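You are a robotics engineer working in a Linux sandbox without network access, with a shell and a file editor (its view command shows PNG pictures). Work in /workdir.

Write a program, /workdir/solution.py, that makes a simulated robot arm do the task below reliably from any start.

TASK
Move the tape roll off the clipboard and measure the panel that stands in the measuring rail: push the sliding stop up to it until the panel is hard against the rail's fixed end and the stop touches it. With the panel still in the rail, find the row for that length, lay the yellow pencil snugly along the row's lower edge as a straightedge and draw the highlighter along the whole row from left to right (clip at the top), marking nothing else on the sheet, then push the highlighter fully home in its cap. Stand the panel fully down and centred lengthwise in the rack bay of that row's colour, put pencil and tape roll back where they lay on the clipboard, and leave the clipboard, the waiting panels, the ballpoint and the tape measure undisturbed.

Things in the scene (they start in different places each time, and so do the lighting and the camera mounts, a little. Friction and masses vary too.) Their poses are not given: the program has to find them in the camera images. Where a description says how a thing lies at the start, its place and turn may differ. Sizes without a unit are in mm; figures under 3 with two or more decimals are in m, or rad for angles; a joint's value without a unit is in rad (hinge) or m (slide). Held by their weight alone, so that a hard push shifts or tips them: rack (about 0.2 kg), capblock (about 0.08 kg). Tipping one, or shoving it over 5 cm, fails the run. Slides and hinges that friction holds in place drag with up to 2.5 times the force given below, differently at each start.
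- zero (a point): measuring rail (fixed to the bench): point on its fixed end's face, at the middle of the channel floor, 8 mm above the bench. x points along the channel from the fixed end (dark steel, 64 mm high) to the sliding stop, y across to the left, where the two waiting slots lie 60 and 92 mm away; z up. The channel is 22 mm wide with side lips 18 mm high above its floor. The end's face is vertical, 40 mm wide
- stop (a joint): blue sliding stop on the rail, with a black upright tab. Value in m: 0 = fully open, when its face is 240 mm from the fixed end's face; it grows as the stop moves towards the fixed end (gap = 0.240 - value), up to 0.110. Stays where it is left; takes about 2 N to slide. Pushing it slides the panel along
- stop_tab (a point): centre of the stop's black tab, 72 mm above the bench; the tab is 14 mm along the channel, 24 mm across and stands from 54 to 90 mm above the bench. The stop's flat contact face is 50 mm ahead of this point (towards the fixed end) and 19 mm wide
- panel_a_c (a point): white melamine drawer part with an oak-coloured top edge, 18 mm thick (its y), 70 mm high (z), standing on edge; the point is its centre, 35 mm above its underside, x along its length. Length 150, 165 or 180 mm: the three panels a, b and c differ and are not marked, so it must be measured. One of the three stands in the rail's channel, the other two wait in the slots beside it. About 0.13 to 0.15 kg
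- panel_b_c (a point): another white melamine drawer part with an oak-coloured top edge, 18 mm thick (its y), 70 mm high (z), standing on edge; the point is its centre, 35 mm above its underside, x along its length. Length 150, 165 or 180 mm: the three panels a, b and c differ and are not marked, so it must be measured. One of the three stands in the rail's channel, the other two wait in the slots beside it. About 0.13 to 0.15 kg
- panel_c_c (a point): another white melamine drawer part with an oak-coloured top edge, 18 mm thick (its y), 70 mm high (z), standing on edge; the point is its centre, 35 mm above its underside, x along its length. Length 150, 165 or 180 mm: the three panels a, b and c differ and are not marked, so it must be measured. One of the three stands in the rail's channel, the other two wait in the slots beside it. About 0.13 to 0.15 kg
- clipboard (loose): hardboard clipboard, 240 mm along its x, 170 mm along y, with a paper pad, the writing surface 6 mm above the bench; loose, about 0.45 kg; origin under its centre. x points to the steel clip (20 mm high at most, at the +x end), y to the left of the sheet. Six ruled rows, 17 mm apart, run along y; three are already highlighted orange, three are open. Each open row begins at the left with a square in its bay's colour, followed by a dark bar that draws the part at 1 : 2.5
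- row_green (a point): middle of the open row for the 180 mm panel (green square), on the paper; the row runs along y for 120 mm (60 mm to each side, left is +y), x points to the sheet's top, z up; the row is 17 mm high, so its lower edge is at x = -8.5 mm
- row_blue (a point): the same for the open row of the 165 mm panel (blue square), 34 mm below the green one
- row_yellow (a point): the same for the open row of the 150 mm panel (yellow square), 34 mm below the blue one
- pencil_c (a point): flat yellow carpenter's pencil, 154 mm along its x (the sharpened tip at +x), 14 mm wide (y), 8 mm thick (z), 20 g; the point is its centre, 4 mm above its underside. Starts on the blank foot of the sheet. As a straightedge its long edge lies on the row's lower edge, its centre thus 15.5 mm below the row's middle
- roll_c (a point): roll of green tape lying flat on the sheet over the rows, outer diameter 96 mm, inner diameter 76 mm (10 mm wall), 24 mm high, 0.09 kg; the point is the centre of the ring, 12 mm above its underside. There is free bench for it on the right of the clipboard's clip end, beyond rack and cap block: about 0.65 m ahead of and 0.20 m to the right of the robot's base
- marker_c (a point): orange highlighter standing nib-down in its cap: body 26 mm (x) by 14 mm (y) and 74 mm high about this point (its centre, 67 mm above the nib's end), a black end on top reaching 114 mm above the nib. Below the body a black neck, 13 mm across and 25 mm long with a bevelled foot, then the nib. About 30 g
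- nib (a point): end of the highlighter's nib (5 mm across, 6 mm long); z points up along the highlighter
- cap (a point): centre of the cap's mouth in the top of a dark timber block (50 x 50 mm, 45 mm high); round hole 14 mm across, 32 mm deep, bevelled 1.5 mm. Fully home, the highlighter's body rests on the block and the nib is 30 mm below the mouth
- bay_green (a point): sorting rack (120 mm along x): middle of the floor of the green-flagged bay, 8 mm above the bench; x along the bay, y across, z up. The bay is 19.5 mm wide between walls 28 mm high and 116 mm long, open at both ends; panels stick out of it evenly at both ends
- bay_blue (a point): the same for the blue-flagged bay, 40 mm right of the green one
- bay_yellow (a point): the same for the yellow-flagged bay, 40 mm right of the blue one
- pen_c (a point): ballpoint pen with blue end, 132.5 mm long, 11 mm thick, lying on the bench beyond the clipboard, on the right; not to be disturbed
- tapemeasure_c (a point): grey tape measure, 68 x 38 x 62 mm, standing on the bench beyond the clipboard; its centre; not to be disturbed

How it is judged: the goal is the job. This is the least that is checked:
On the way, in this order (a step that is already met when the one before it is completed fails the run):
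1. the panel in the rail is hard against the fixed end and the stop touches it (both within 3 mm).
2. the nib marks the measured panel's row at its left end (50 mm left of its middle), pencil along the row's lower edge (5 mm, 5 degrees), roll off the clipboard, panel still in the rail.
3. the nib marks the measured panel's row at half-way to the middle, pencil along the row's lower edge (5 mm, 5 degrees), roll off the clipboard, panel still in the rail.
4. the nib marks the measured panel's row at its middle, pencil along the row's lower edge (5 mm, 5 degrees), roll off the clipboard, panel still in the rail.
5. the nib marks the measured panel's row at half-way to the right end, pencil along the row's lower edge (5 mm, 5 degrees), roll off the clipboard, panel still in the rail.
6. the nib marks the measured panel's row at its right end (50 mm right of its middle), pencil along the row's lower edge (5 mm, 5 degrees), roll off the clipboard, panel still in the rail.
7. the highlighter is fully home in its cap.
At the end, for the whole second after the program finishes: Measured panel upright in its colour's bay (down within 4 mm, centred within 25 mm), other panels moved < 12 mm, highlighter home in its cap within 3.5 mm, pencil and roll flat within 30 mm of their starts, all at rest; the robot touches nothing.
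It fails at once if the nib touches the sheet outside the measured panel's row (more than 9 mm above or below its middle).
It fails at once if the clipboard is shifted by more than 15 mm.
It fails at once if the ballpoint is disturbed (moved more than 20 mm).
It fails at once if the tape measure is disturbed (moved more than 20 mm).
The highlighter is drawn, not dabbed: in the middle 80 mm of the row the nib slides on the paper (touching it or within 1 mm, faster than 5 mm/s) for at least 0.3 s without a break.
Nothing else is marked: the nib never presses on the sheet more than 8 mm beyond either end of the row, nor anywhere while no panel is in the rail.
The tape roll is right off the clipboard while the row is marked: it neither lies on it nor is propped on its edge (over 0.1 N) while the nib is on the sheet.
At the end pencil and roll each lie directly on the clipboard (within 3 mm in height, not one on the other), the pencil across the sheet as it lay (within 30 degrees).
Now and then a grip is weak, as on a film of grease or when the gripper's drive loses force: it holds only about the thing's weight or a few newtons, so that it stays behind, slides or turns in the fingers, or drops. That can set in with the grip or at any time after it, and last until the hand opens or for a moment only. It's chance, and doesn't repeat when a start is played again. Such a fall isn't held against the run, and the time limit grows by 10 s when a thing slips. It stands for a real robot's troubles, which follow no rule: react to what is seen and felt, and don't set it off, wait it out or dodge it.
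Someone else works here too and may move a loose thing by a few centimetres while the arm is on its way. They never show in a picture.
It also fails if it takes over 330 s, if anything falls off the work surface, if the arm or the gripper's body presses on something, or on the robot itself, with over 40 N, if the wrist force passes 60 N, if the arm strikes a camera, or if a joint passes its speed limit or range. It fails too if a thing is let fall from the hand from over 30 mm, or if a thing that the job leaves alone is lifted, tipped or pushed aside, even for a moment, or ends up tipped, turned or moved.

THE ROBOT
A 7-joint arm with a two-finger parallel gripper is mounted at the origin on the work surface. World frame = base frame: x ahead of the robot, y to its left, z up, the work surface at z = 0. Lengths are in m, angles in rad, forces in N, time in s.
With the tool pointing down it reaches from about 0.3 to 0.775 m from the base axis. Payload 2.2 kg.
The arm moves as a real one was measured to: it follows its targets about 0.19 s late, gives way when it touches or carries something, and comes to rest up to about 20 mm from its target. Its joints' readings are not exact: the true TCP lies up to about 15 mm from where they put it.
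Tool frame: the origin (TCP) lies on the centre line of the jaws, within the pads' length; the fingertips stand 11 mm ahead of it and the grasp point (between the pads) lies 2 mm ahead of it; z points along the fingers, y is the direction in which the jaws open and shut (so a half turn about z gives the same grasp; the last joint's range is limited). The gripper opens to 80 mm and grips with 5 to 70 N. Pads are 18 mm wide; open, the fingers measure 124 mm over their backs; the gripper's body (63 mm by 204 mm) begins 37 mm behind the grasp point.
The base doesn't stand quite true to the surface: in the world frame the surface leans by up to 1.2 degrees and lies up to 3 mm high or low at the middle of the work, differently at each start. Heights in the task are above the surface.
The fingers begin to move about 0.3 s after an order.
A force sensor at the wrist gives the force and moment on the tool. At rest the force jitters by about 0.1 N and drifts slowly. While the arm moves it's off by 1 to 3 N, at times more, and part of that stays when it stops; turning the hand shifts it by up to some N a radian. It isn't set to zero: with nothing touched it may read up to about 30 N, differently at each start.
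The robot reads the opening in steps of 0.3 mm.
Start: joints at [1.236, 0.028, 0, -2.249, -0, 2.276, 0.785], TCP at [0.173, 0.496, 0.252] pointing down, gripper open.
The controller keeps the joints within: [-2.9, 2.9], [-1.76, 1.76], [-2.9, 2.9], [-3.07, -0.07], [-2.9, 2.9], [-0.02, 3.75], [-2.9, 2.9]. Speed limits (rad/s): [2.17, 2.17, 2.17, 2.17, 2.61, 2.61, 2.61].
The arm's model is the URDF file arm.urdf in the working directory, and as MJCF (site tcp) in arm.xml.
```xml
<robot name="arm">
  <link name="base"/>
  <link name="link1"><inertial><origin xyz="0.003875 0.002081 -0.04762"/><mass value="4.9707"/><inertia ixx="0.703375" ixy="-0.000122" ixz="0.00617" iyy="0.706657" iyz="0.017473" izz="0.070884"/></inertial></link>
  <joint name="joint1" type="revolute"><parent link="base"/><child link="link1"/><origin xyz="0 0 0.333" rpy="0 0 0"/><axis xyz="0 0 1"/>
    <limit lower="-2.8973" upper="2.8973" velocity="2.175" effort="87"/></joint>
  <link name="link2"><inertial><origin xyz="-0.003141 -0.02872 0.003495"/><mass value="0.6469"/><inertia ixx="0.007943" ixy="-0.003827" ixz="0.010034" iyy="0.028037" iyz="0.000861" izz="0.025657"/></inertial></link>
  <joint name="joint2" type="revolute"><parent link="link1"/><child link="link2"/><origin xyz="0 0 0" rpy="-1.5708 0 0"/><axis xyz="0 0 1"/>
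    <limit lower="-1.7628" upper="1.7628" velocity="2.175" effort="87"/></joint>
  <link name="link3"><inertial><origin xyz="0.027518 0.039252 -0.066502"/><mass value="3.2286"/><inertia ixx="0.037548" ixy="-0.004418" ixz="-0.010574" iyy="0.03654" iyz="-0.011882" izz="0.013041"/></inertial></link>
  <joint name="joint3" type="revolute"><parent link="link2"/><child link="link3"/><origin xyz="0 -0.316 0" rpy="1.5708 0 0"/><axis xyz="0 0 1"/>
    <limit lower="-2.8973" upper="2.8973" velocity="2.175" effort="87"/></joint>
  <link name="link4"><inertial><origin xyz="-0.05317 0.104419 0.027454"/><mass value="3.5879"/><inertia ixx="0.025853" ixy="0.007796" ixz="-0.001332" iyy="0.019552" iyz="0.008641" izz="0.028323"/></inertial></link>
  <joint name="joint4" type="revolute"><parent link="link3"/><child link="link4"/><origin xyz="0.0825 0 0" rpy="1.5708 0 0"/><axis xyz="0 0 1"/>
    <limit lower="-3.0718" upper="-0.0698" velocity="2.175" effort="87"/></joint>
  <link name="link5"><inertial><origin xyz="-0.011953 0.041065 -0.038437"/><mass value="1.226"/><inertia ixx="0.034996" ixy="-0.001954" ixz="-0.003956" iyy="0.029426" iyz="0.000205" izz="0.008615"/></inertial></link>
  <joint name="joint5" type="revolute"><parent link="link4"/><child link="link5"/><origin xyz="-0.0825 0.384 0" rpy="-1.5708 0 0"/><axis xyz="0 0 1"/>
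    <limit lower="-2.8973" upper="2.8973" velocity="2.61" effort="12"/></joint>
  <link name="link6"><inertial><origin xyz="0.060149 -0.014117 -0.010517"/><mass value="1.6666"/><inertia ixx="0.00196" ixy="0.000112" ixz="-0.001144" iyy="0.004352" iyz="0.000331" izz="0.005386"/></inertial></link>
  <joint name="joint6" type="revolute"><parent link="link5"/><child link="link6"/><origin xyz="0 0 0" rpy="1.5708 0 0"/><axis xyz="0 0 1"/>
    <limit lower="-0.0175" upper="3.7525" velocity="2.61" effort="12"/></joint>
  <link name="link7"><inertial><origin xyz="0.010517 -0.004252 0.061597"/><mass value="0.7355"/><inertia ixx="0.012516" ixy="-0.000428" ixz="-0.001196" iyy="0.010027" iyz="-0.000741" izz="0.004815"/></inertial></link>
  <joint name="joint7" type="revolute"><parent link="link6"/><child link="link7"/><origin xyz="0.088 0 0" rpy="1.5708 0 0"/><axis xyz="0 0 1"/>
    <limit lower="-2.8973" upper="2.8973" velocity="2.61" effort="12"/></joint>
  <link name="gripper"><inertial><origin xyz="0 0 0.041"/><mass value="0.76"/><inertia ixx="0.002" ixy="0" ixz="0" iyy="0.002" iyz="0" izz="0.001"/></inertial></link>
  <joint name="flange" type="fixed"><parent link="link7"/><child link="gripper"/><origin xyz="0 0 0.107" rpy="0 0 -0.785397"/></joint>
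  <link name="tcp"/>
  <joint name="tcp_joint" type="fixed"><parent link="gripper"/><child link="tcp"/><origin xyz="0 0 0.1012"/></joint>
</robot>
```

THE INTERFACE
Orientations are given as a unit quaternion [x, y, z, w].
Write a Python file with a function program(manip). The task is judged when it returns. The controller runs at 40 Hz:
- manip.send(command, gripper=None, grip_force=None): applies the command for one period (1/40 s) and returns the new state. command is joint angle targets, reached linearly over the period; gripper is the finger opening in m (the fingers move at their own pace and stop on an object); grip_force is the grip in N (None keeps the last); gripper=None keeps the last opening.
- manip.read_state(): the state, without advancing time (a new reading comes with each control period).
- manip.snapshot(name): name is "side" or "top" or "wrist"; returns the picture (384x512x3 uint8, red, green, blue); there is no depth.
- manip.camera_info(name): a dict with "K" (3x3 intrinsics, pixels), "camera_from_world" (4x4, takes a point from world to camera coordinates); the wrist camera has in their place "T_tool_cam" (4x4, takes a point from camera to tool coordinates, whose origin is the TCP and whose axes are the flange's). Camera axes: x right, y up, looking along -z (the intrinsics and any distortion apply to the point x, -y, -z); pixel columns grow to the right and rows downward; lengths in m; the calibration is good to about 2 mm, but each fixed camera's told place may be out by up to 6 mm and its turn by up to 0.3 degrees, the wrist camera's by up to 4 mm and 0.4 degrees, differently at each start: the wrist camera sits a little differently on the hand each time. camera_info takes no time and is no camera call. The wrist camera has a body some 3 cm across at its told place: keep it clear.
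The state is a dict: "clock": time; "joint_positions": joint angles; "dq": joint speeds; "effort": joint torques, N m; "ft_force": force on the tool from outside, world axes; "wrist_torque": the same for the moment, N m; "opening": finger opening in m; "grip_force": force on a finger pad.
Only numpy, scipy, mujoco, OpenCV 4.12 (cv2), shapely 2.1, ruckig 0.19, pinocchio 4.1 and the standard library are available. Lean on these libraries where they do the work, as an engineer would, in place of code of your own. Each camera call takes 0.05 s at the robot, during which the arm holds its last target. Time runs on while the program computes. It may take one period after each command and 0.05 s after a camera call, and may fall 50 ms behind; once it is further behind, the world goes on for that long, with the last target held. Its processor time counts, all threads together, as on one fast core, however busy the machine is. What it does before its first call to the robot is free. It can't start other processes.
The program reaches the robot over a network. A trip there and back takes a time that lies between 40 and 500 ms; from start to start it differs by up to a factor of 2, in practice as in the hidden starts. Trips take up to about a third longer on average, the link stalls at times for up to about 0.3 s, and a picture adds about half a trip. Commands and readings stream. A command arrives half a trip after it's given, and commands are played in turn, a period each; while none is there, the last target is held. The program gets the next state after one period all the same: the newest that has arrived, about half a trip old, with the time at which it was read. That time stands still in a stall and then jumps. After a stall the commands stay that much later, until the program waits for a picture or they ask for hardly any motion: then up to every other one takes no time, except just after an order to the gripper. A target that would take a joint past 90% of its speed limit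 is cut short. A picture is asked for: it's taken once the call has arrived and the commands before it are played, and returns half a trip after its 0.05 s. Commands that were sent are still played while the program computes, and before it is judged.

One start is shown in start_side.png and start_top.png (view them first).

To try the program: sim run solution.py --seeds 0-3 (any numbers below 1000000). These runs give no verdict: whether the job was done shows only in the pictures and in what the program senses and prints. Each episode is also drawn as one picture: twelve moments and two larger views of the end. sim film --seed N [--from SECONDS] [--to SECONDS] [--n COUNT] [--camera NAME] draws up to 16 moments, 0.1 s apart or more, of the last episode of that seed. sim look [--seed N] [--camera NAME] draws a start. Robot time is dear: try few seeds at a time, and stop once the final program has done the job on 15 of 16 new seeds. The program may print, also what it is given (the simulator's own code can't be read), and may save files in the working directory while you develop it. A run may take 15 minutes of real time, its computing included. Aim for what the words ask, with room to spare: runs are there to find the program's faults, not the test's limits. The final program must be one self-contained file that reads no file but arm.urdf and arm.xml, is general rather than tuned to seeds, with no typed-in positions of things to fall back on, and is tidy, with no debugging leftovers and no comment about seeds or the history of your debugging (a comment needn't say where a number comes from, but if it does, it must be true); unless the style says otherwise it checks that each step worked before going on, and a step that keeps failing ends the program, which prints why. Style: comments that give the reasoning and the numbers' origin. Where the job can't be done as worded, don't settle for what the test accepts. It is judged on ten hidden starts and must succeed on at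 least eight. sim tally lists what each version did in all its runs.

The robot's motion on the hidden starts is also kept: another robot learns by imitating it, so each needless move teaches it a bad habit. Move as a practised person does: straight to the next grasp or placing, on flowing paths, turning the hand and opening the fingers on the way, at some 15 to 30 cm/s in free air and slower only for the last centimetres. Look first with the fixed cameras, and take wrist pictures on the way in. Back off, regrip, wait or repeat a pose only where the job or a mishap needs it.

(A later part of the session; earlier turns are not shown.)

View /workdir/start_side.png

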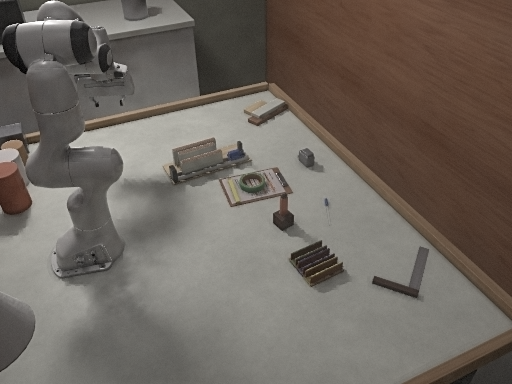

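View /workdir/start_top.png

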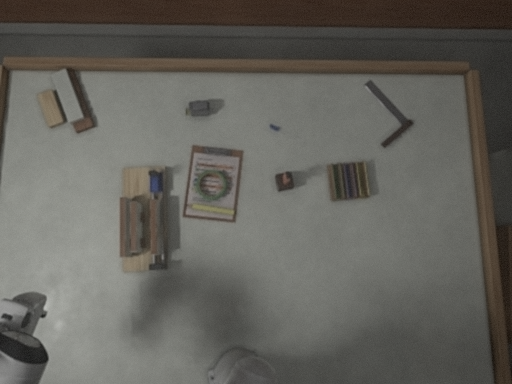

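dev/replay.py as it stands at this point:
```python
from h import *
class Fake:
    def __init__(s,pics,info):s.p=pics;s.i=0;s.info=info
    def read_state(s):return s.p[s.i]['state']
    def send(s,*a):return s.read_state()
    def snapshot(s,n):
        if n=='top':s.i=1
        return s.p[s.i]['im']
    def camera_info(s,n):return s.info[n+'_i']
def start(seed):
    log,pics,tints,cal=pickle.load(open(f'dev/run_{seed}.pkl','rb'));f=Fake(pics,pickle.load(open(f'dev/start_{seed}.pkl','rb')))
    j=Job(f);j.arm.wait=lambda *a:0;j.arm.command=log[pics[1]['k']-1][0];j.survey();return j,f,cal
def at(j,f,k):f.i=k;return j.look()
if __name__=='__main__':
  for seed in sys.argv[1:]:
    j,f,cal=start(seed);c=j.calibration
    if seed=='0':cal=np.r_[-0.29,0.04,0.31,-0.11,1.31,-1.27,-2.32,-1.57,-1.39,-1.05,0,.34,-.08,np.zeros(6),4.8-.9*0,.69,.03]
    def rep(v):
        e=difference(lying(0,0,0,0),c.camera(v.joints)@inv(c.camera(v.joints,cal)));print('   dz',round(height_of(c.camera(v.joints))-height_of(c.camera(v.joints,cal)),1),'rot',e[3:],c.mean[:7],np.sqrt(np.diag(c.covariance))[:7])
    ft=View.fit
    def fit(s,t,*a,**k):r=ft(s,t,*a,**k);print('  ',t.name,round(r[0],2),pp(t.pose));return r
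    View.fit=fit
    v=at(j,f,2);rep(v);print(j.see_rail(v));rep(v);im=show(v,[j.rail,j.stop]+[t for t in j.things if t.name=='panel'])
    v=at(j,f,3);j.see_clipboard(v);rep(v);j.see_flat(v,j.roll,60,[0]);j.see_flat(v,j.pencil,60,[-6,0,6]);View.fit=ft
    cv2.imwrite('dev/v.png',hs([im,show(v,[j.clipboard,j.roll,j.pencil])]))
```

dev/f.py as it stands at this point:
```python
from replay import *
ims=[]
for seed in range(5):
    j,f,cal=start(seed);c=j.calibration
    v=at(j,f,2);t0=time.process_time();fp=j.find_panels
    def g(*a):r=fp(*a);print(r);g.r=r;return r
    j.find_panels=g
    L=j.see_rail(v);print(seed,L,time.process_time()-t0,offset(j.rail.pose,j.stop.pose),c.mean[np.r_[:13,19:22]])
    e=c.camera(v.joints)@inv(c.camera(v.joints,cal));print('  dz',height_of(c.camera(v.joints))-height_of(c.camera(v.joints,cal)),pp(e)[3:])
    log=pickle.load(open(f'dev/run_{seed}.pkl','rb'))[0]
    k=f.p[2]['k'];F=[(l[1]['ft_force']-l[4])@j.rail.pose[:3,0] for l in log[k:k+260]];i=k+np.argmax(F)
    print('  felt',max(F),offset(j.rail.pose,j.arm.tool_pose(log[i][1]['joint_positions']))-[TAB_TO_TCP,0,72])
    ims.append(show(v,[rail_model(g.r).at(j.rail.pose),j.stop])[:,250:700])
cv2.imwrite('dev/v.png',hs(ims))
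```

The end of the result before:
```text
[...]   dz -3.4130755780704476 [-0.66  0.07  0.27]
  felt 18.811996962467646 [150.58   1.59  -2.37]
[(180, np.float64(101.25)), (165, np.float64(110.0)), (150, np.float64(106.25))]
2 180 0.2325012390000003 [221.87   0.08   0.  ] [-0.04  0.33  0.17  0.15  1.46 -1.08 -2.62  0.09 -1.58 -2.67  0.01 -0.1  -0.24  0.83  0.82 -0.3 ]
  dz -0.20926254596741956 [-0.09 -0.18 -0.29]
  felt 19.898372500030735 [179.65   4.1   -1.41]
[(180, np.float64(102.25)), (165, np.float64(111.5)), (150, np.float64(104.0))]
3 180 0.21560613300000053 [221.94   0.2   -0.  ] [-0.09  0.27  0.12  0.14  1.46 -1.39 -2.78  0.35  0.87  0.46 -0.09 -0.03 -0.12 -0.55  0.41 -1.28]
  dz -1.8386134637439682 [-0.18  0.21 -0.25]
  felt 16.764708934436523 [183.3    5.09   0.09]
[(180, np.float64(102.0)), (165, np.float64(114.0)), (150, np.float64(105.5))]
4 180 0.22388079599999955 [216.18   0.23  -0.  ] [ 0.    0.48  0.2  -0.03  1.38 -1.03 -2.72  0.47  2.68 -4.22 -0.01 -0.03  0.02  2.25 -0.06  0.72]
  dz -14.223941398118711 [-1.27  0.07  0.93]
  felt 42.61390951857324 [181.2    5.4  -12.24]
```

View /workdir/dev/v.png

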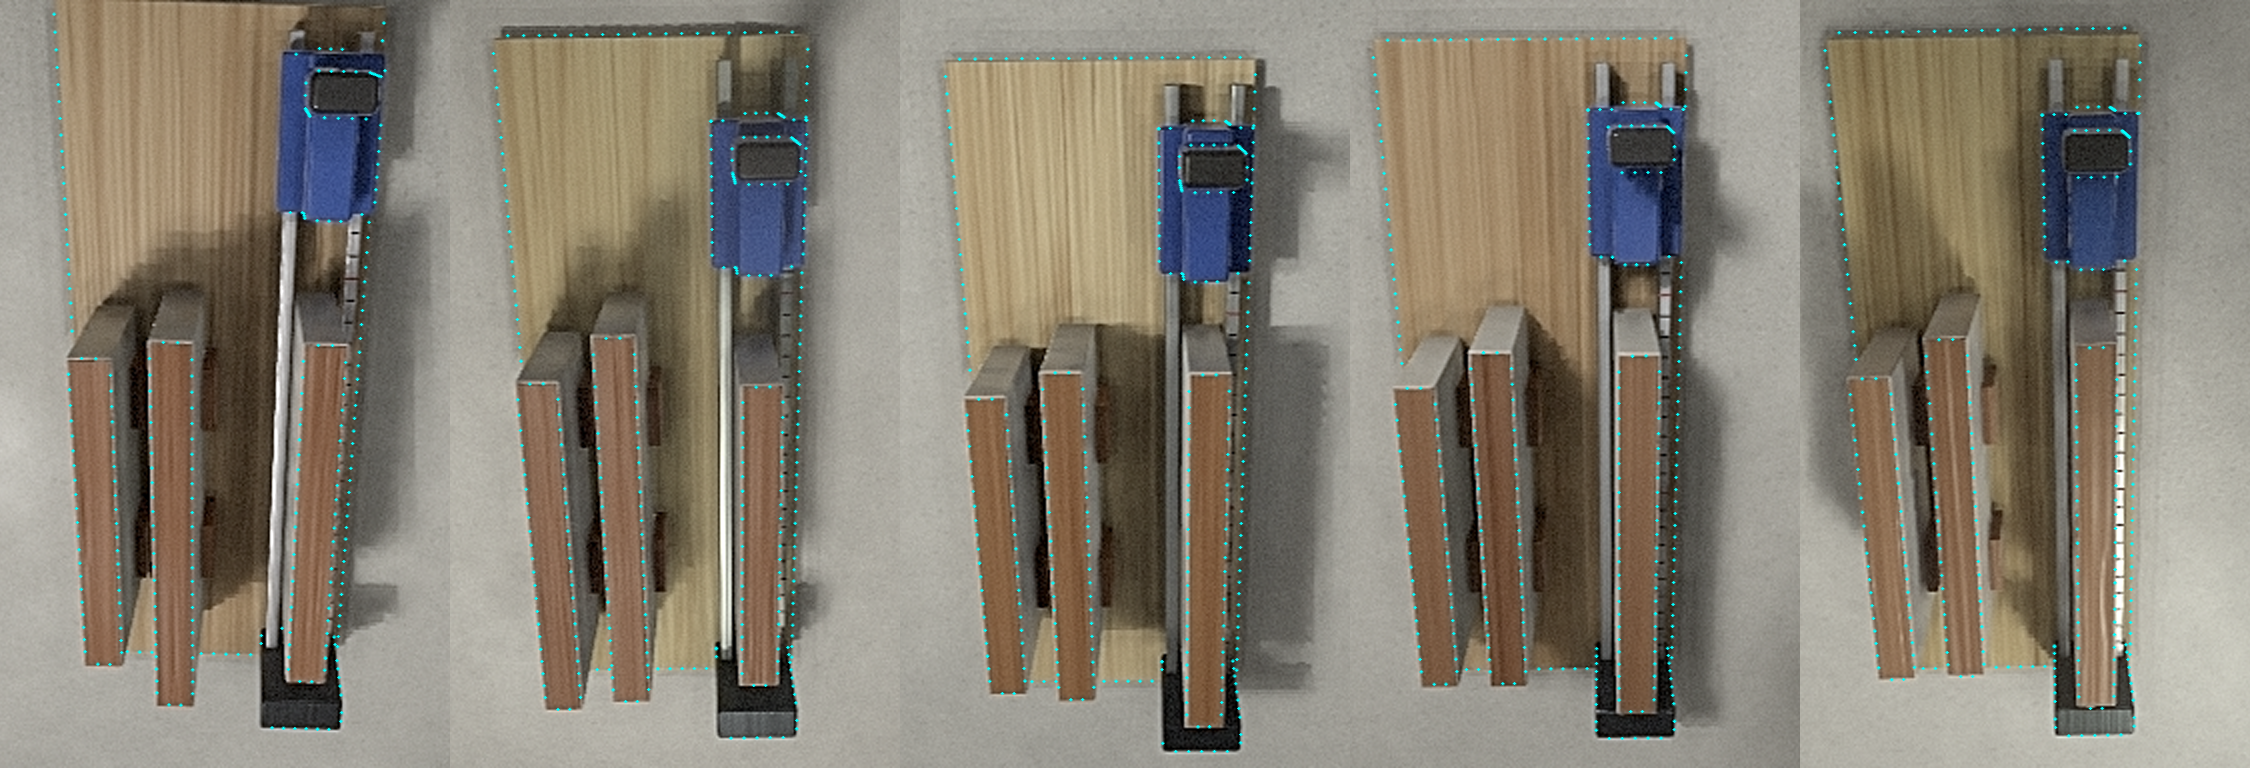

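```bash
cd /workdir && cat > dev/f.py <<'E'
from replay import *
ims=[]
for seed in range(4):
    log,pics,tints,cal=pickle.load(open(f'dev/run_{seed}.pkl','rb'))
    for k,p in enumerate(pics):
        fs=[x for x in p['fits'] if x[0]=='highlighter']
        if len(fs)==1 and len(ims)<10:
            n,s,vp,K,b,tp,p0,o,bl=fs[0];v=View(p['im'],tints['wrist'],K,vp);v.blind=bl
            print(seed,k,round(s,2),difference(p0,tp))
            ims.append(show(v,[Thing(n,b,p0)],3,[Thing('',*a) for a in o])[500:,550:1000])
cv2.imwrite('dev/v.png',vs([hs(ims[:5]),hs(ims[5:])]))
E
python3 dev/f.py
```

View /workdir/dev/v.png

```text
0 7 0.79 [-0.37 -0.14  0.37 -0.04  0.18 -0.02]
0 8 0.98 [ 0.14 -0.09  0.61 -0.08  0.03  0.  ]
2 7 0.79 [-0.46 -0.31 -1.97 -0.07 -0.19 -0.04]
2 8 0.92 [-0.23 -0.19 -0.68 -0.05  0.41 -0.02]
2 13 0.69 [-2.29 -0.21 -4.04 -0.04  1.26 -0.03]
2 14 0.81 [0.33 0.08 1.44 0.02 0.48 0.01]
2 20 0.64 [-2.54 -0.18 -3.66 -0.03  1.4  -0.03]
2 21 0.79 [0.31 0.07 1.2  0.02 0.37 0.01]
2 26 0.6 [-2.96 -0.29 -3.55 -0.07  1.54 -0.04]
2 27 0.86 [ 0.36  0.02  1.13 -0.    0.2   0.  ]
```

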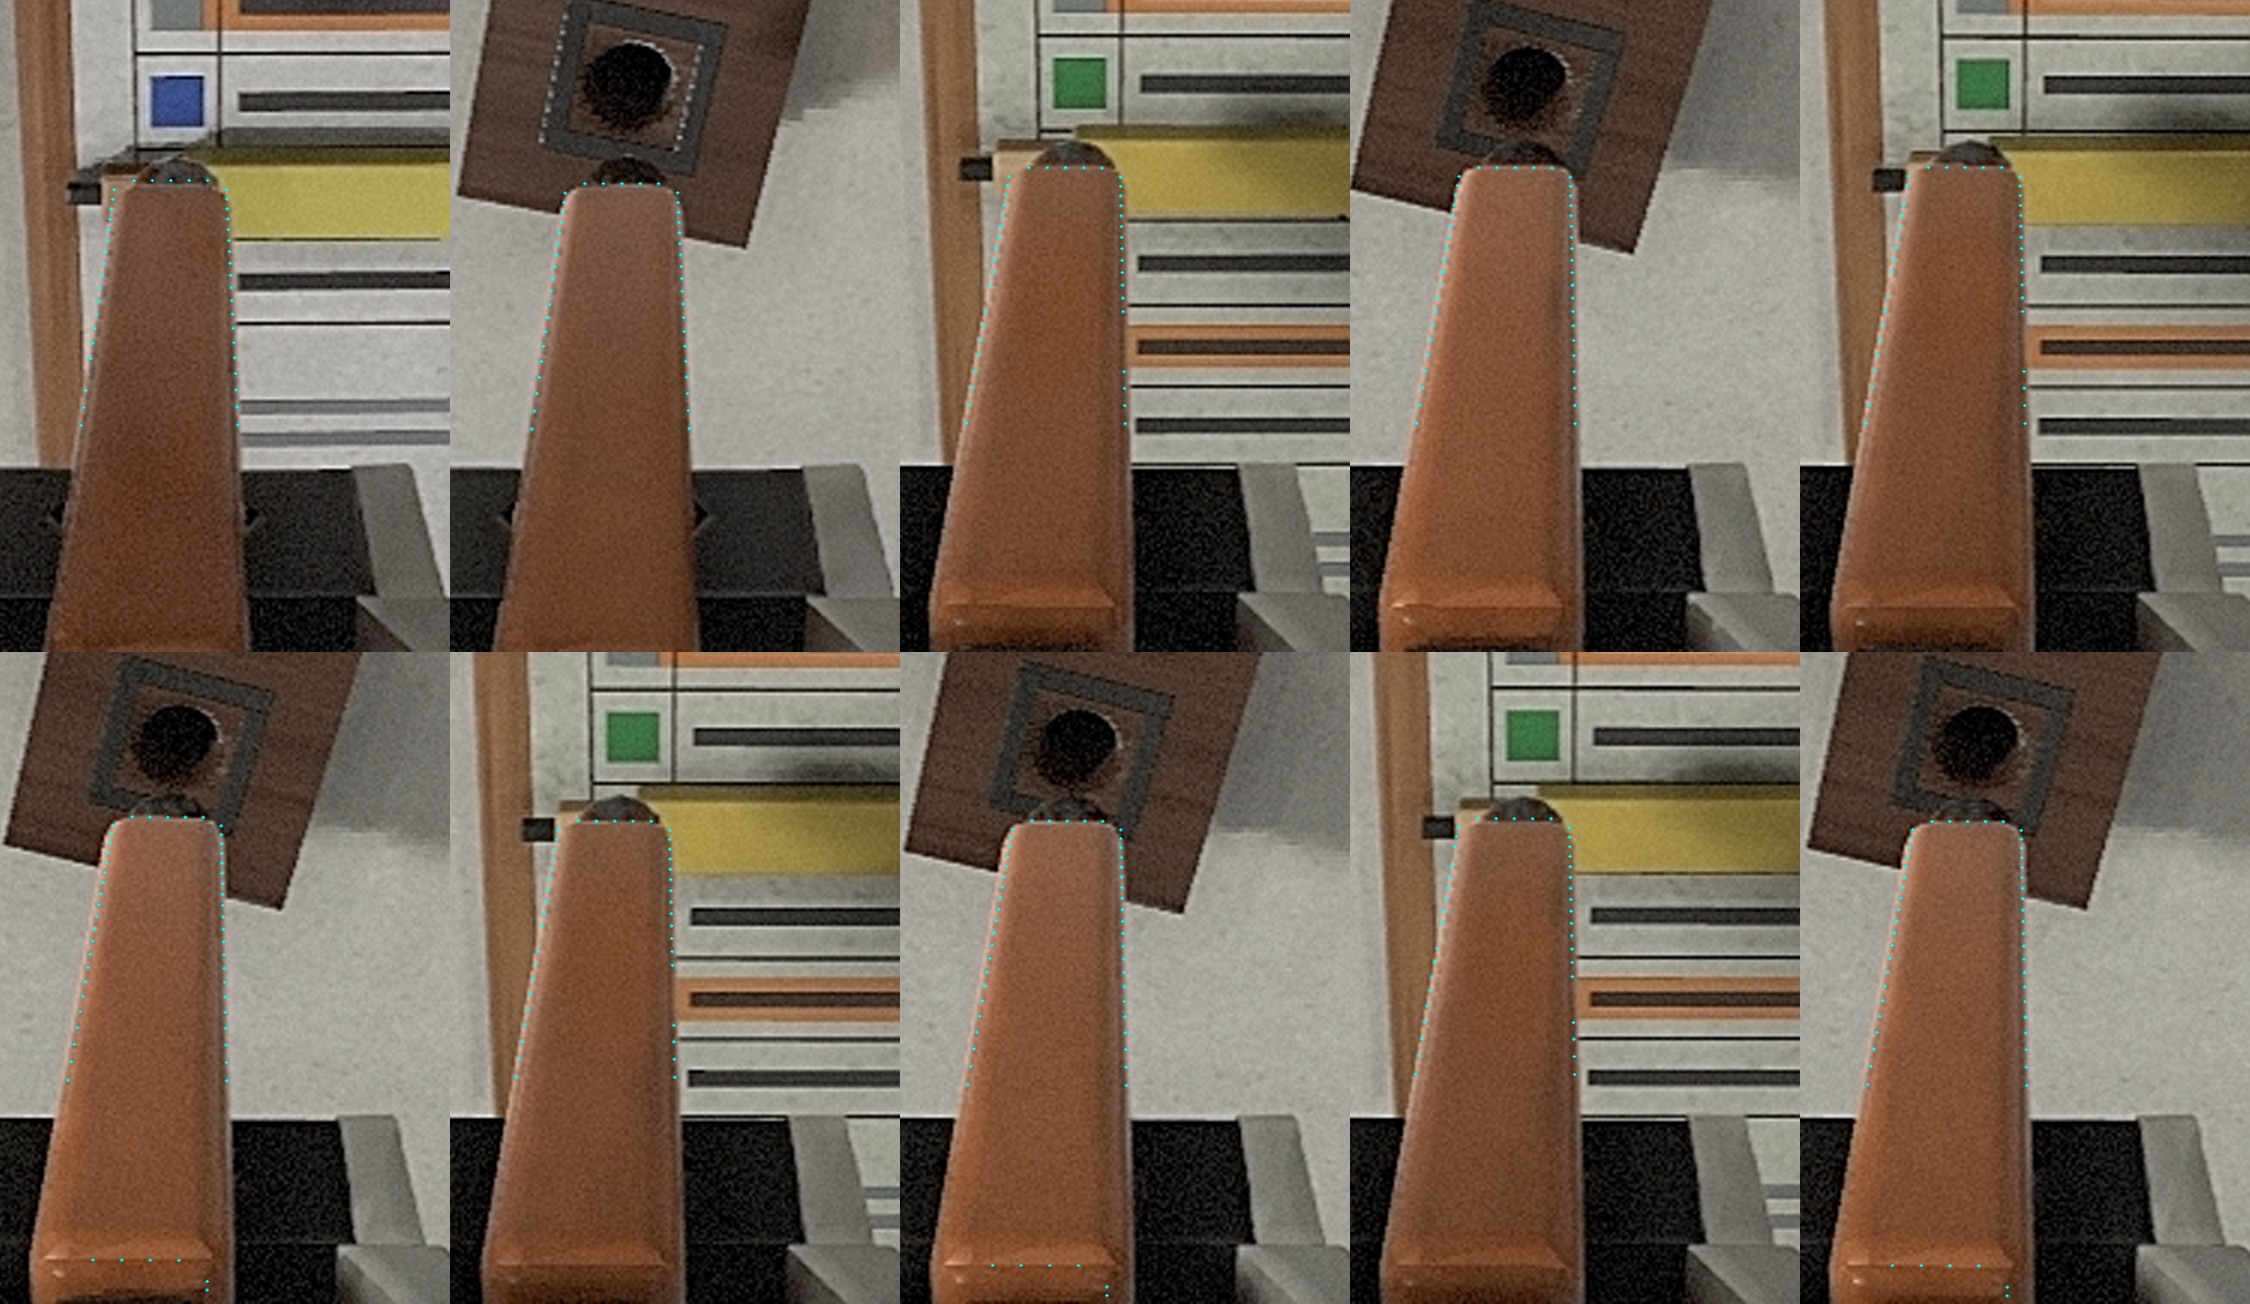

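```bash
cd /workdir && cat dev/out_3.txt; grep -h "nib\|panel in hand\|bay" dev/out_[012].txt; cat > dev/f.py <<'E'
from replay import *
import matplotlib;matplotlib.use('Agg');import matplotlib.pyplot as P
fig,ax=P.subplots(4,2,figsize=(20,14))
for seed in range(4):
    log,pics,tints,cal=pickle.load(open(f'dev/run_{seed}.pkl','rb'));first=True
    for k,p in enumerate(pics):
        fs=[x for x in p['fits'] if x[0]=='highlighter']
        if len(fs)==1 and k<10:
            n,s,vp,K,b,tp,p0,o,bl=fs[0];v=View(p['im'],tints['wrist'],K,vp)
            z=np.arange(-10,125,.25);pts=apply(p0,np.array([[12.3,y,h] for h in z for y in (-2,0,2)])*MM)
            c=v.colours_at(pts,(len(z),3)).mean(1);ok=v.sees(v.project(pts[1::3]))
            ax[0,0].plot(z[ok],(c[:,0]-c[:,1])[ok]);ax[0,1].plot(z[ok],np.log((c[:,0]+15)/(c[:,1]+15))[ok])
        if any(x[0]=='clipboard' for x in p['fits']) and len(fs)==1 and (seed in(0,3) or k>24):
            L=log[p['k']:p['k']+260];r={0:1,1:1,2:2,3:3}[seed]
            ax[r,0].plot([l[1]['ft_force']-l[4] for l in L]);ax[r,0].grid(True)
            ax[r,1].plot([height_of(l[3]) for l in L]);ax[r,1].plot([height_of(l[2]) for l in L]);ax[r,1].set_ylim(88,102)
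P.tight_layout();P.savefig('dev/v.png',dpi=80)
E
python3 dev/f.py
```

View /workdir/dev/v.png

```text
seed 3: ran (74.07 s, 2.04 s of it while the program computed)
  peaks (forces smoothed over 0.04 s; joint_speed as a share of its limit): {'wrist_N': 15.2, 'joint_speed': 0.65}; upsets: ['rack was moved 25 mm at 14.6 s']
  printed:
      8.9 s  stop home with 14 N at 184.7 mm: the 180 mm panel, green
     23.6 s  pencil lies +0.6 mm across, -0.1 mm along, +0.2 degrees from its place
     31.6 s  highlighter in hand 0.95 [-1.2 -0.3 -0.9 -0.1  0.2 -0. ]
     31.6 s  pencil lies +0.4 mm across, -4.0 mm along, +0.2 degrees from its place
     33.6 s  nib [-0.8 -1.   2.9] [-0.8  0.   0.2]
     36.2 s  nib [-0.3  0.2  1.9] [-0.6 -2.4  0.3]
     39.0 s  highlighter in hand 0.80 [-1.6 -0.2 -1.  -0.   0.7 -0. ]
     43.0 s  highlighter home (-1.1 mm)
     52.2 s  panel in hand 1.00 [-0.2  0.2  1.2 -0.   0.2  0.1]
     54.9 s  bay 0 [-0.4  0.4  0.5] [-0.2  0.2 -1.2 -0.   0.  -0. ]
     56.6 s  panel in the green bay, -1.6 mm from its middle, -3.8 mm from its floor
     64.8 s  pencil lies -1.3 mm across, +0.3 mm along, +0.0 degrees from its place
     72.5 s  tape roll back, 1.7 mm from its place
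     72.5 s  done
    cal [-0.02, 0.32, 0.2, 0.12, 1.46, -1.06, -2.81, -0.12, 0.91, -0.01, 0.03, 0.24, -0.11, -0.49, 0.12, -1.4]
seed 3 drawn, picture: /workdir/pics/film_36_3.png
1 run
     32.3 s  nib [-1.  -0.1  0.6] [ 0.5 -0.1 -0.1]
     32.8 s  nib [-1.5 -0.1  1.8] [ 0.8 -0.1  0.2]
     51.1 s  panel in hand 0.00 [ 1.2  0.1  0.9 -0.  -1.2  0.1]
     53.4 s  bay [ 0.1 -0.1  2.8] [0.8 0.8 0.4]
    105.2 s  nib [-1.3  0.4  1.5] [-1.5  0.2  3.3]
    107.8 s  nib [-0.8  0.8  0.6] [-1.4 -1.1  3.5]
    123.2 s  panel in hand 1.00 [-0.3  0.2  1.2 -0.   0.3 -0. ]
    125.7 s  bay 0 [-0.4  0.3  1.3] [-0.1  0.1 -1.7 -0.   0.  -0. ]
    127.5 s  panel in the green bay, -0.0 mm from its middle, -2.6 mm from its floor
Traceback (most recent call last):
  File "/workdir/dev/f.py", line 2, in <module>
    import matplotlib;matplotlib.use('Agg');import matplotlib.pyplot as P
    ^^^^^^^^^^^^^^^^^
ModuleNotFoundError: No module named 'matplotlib'
```

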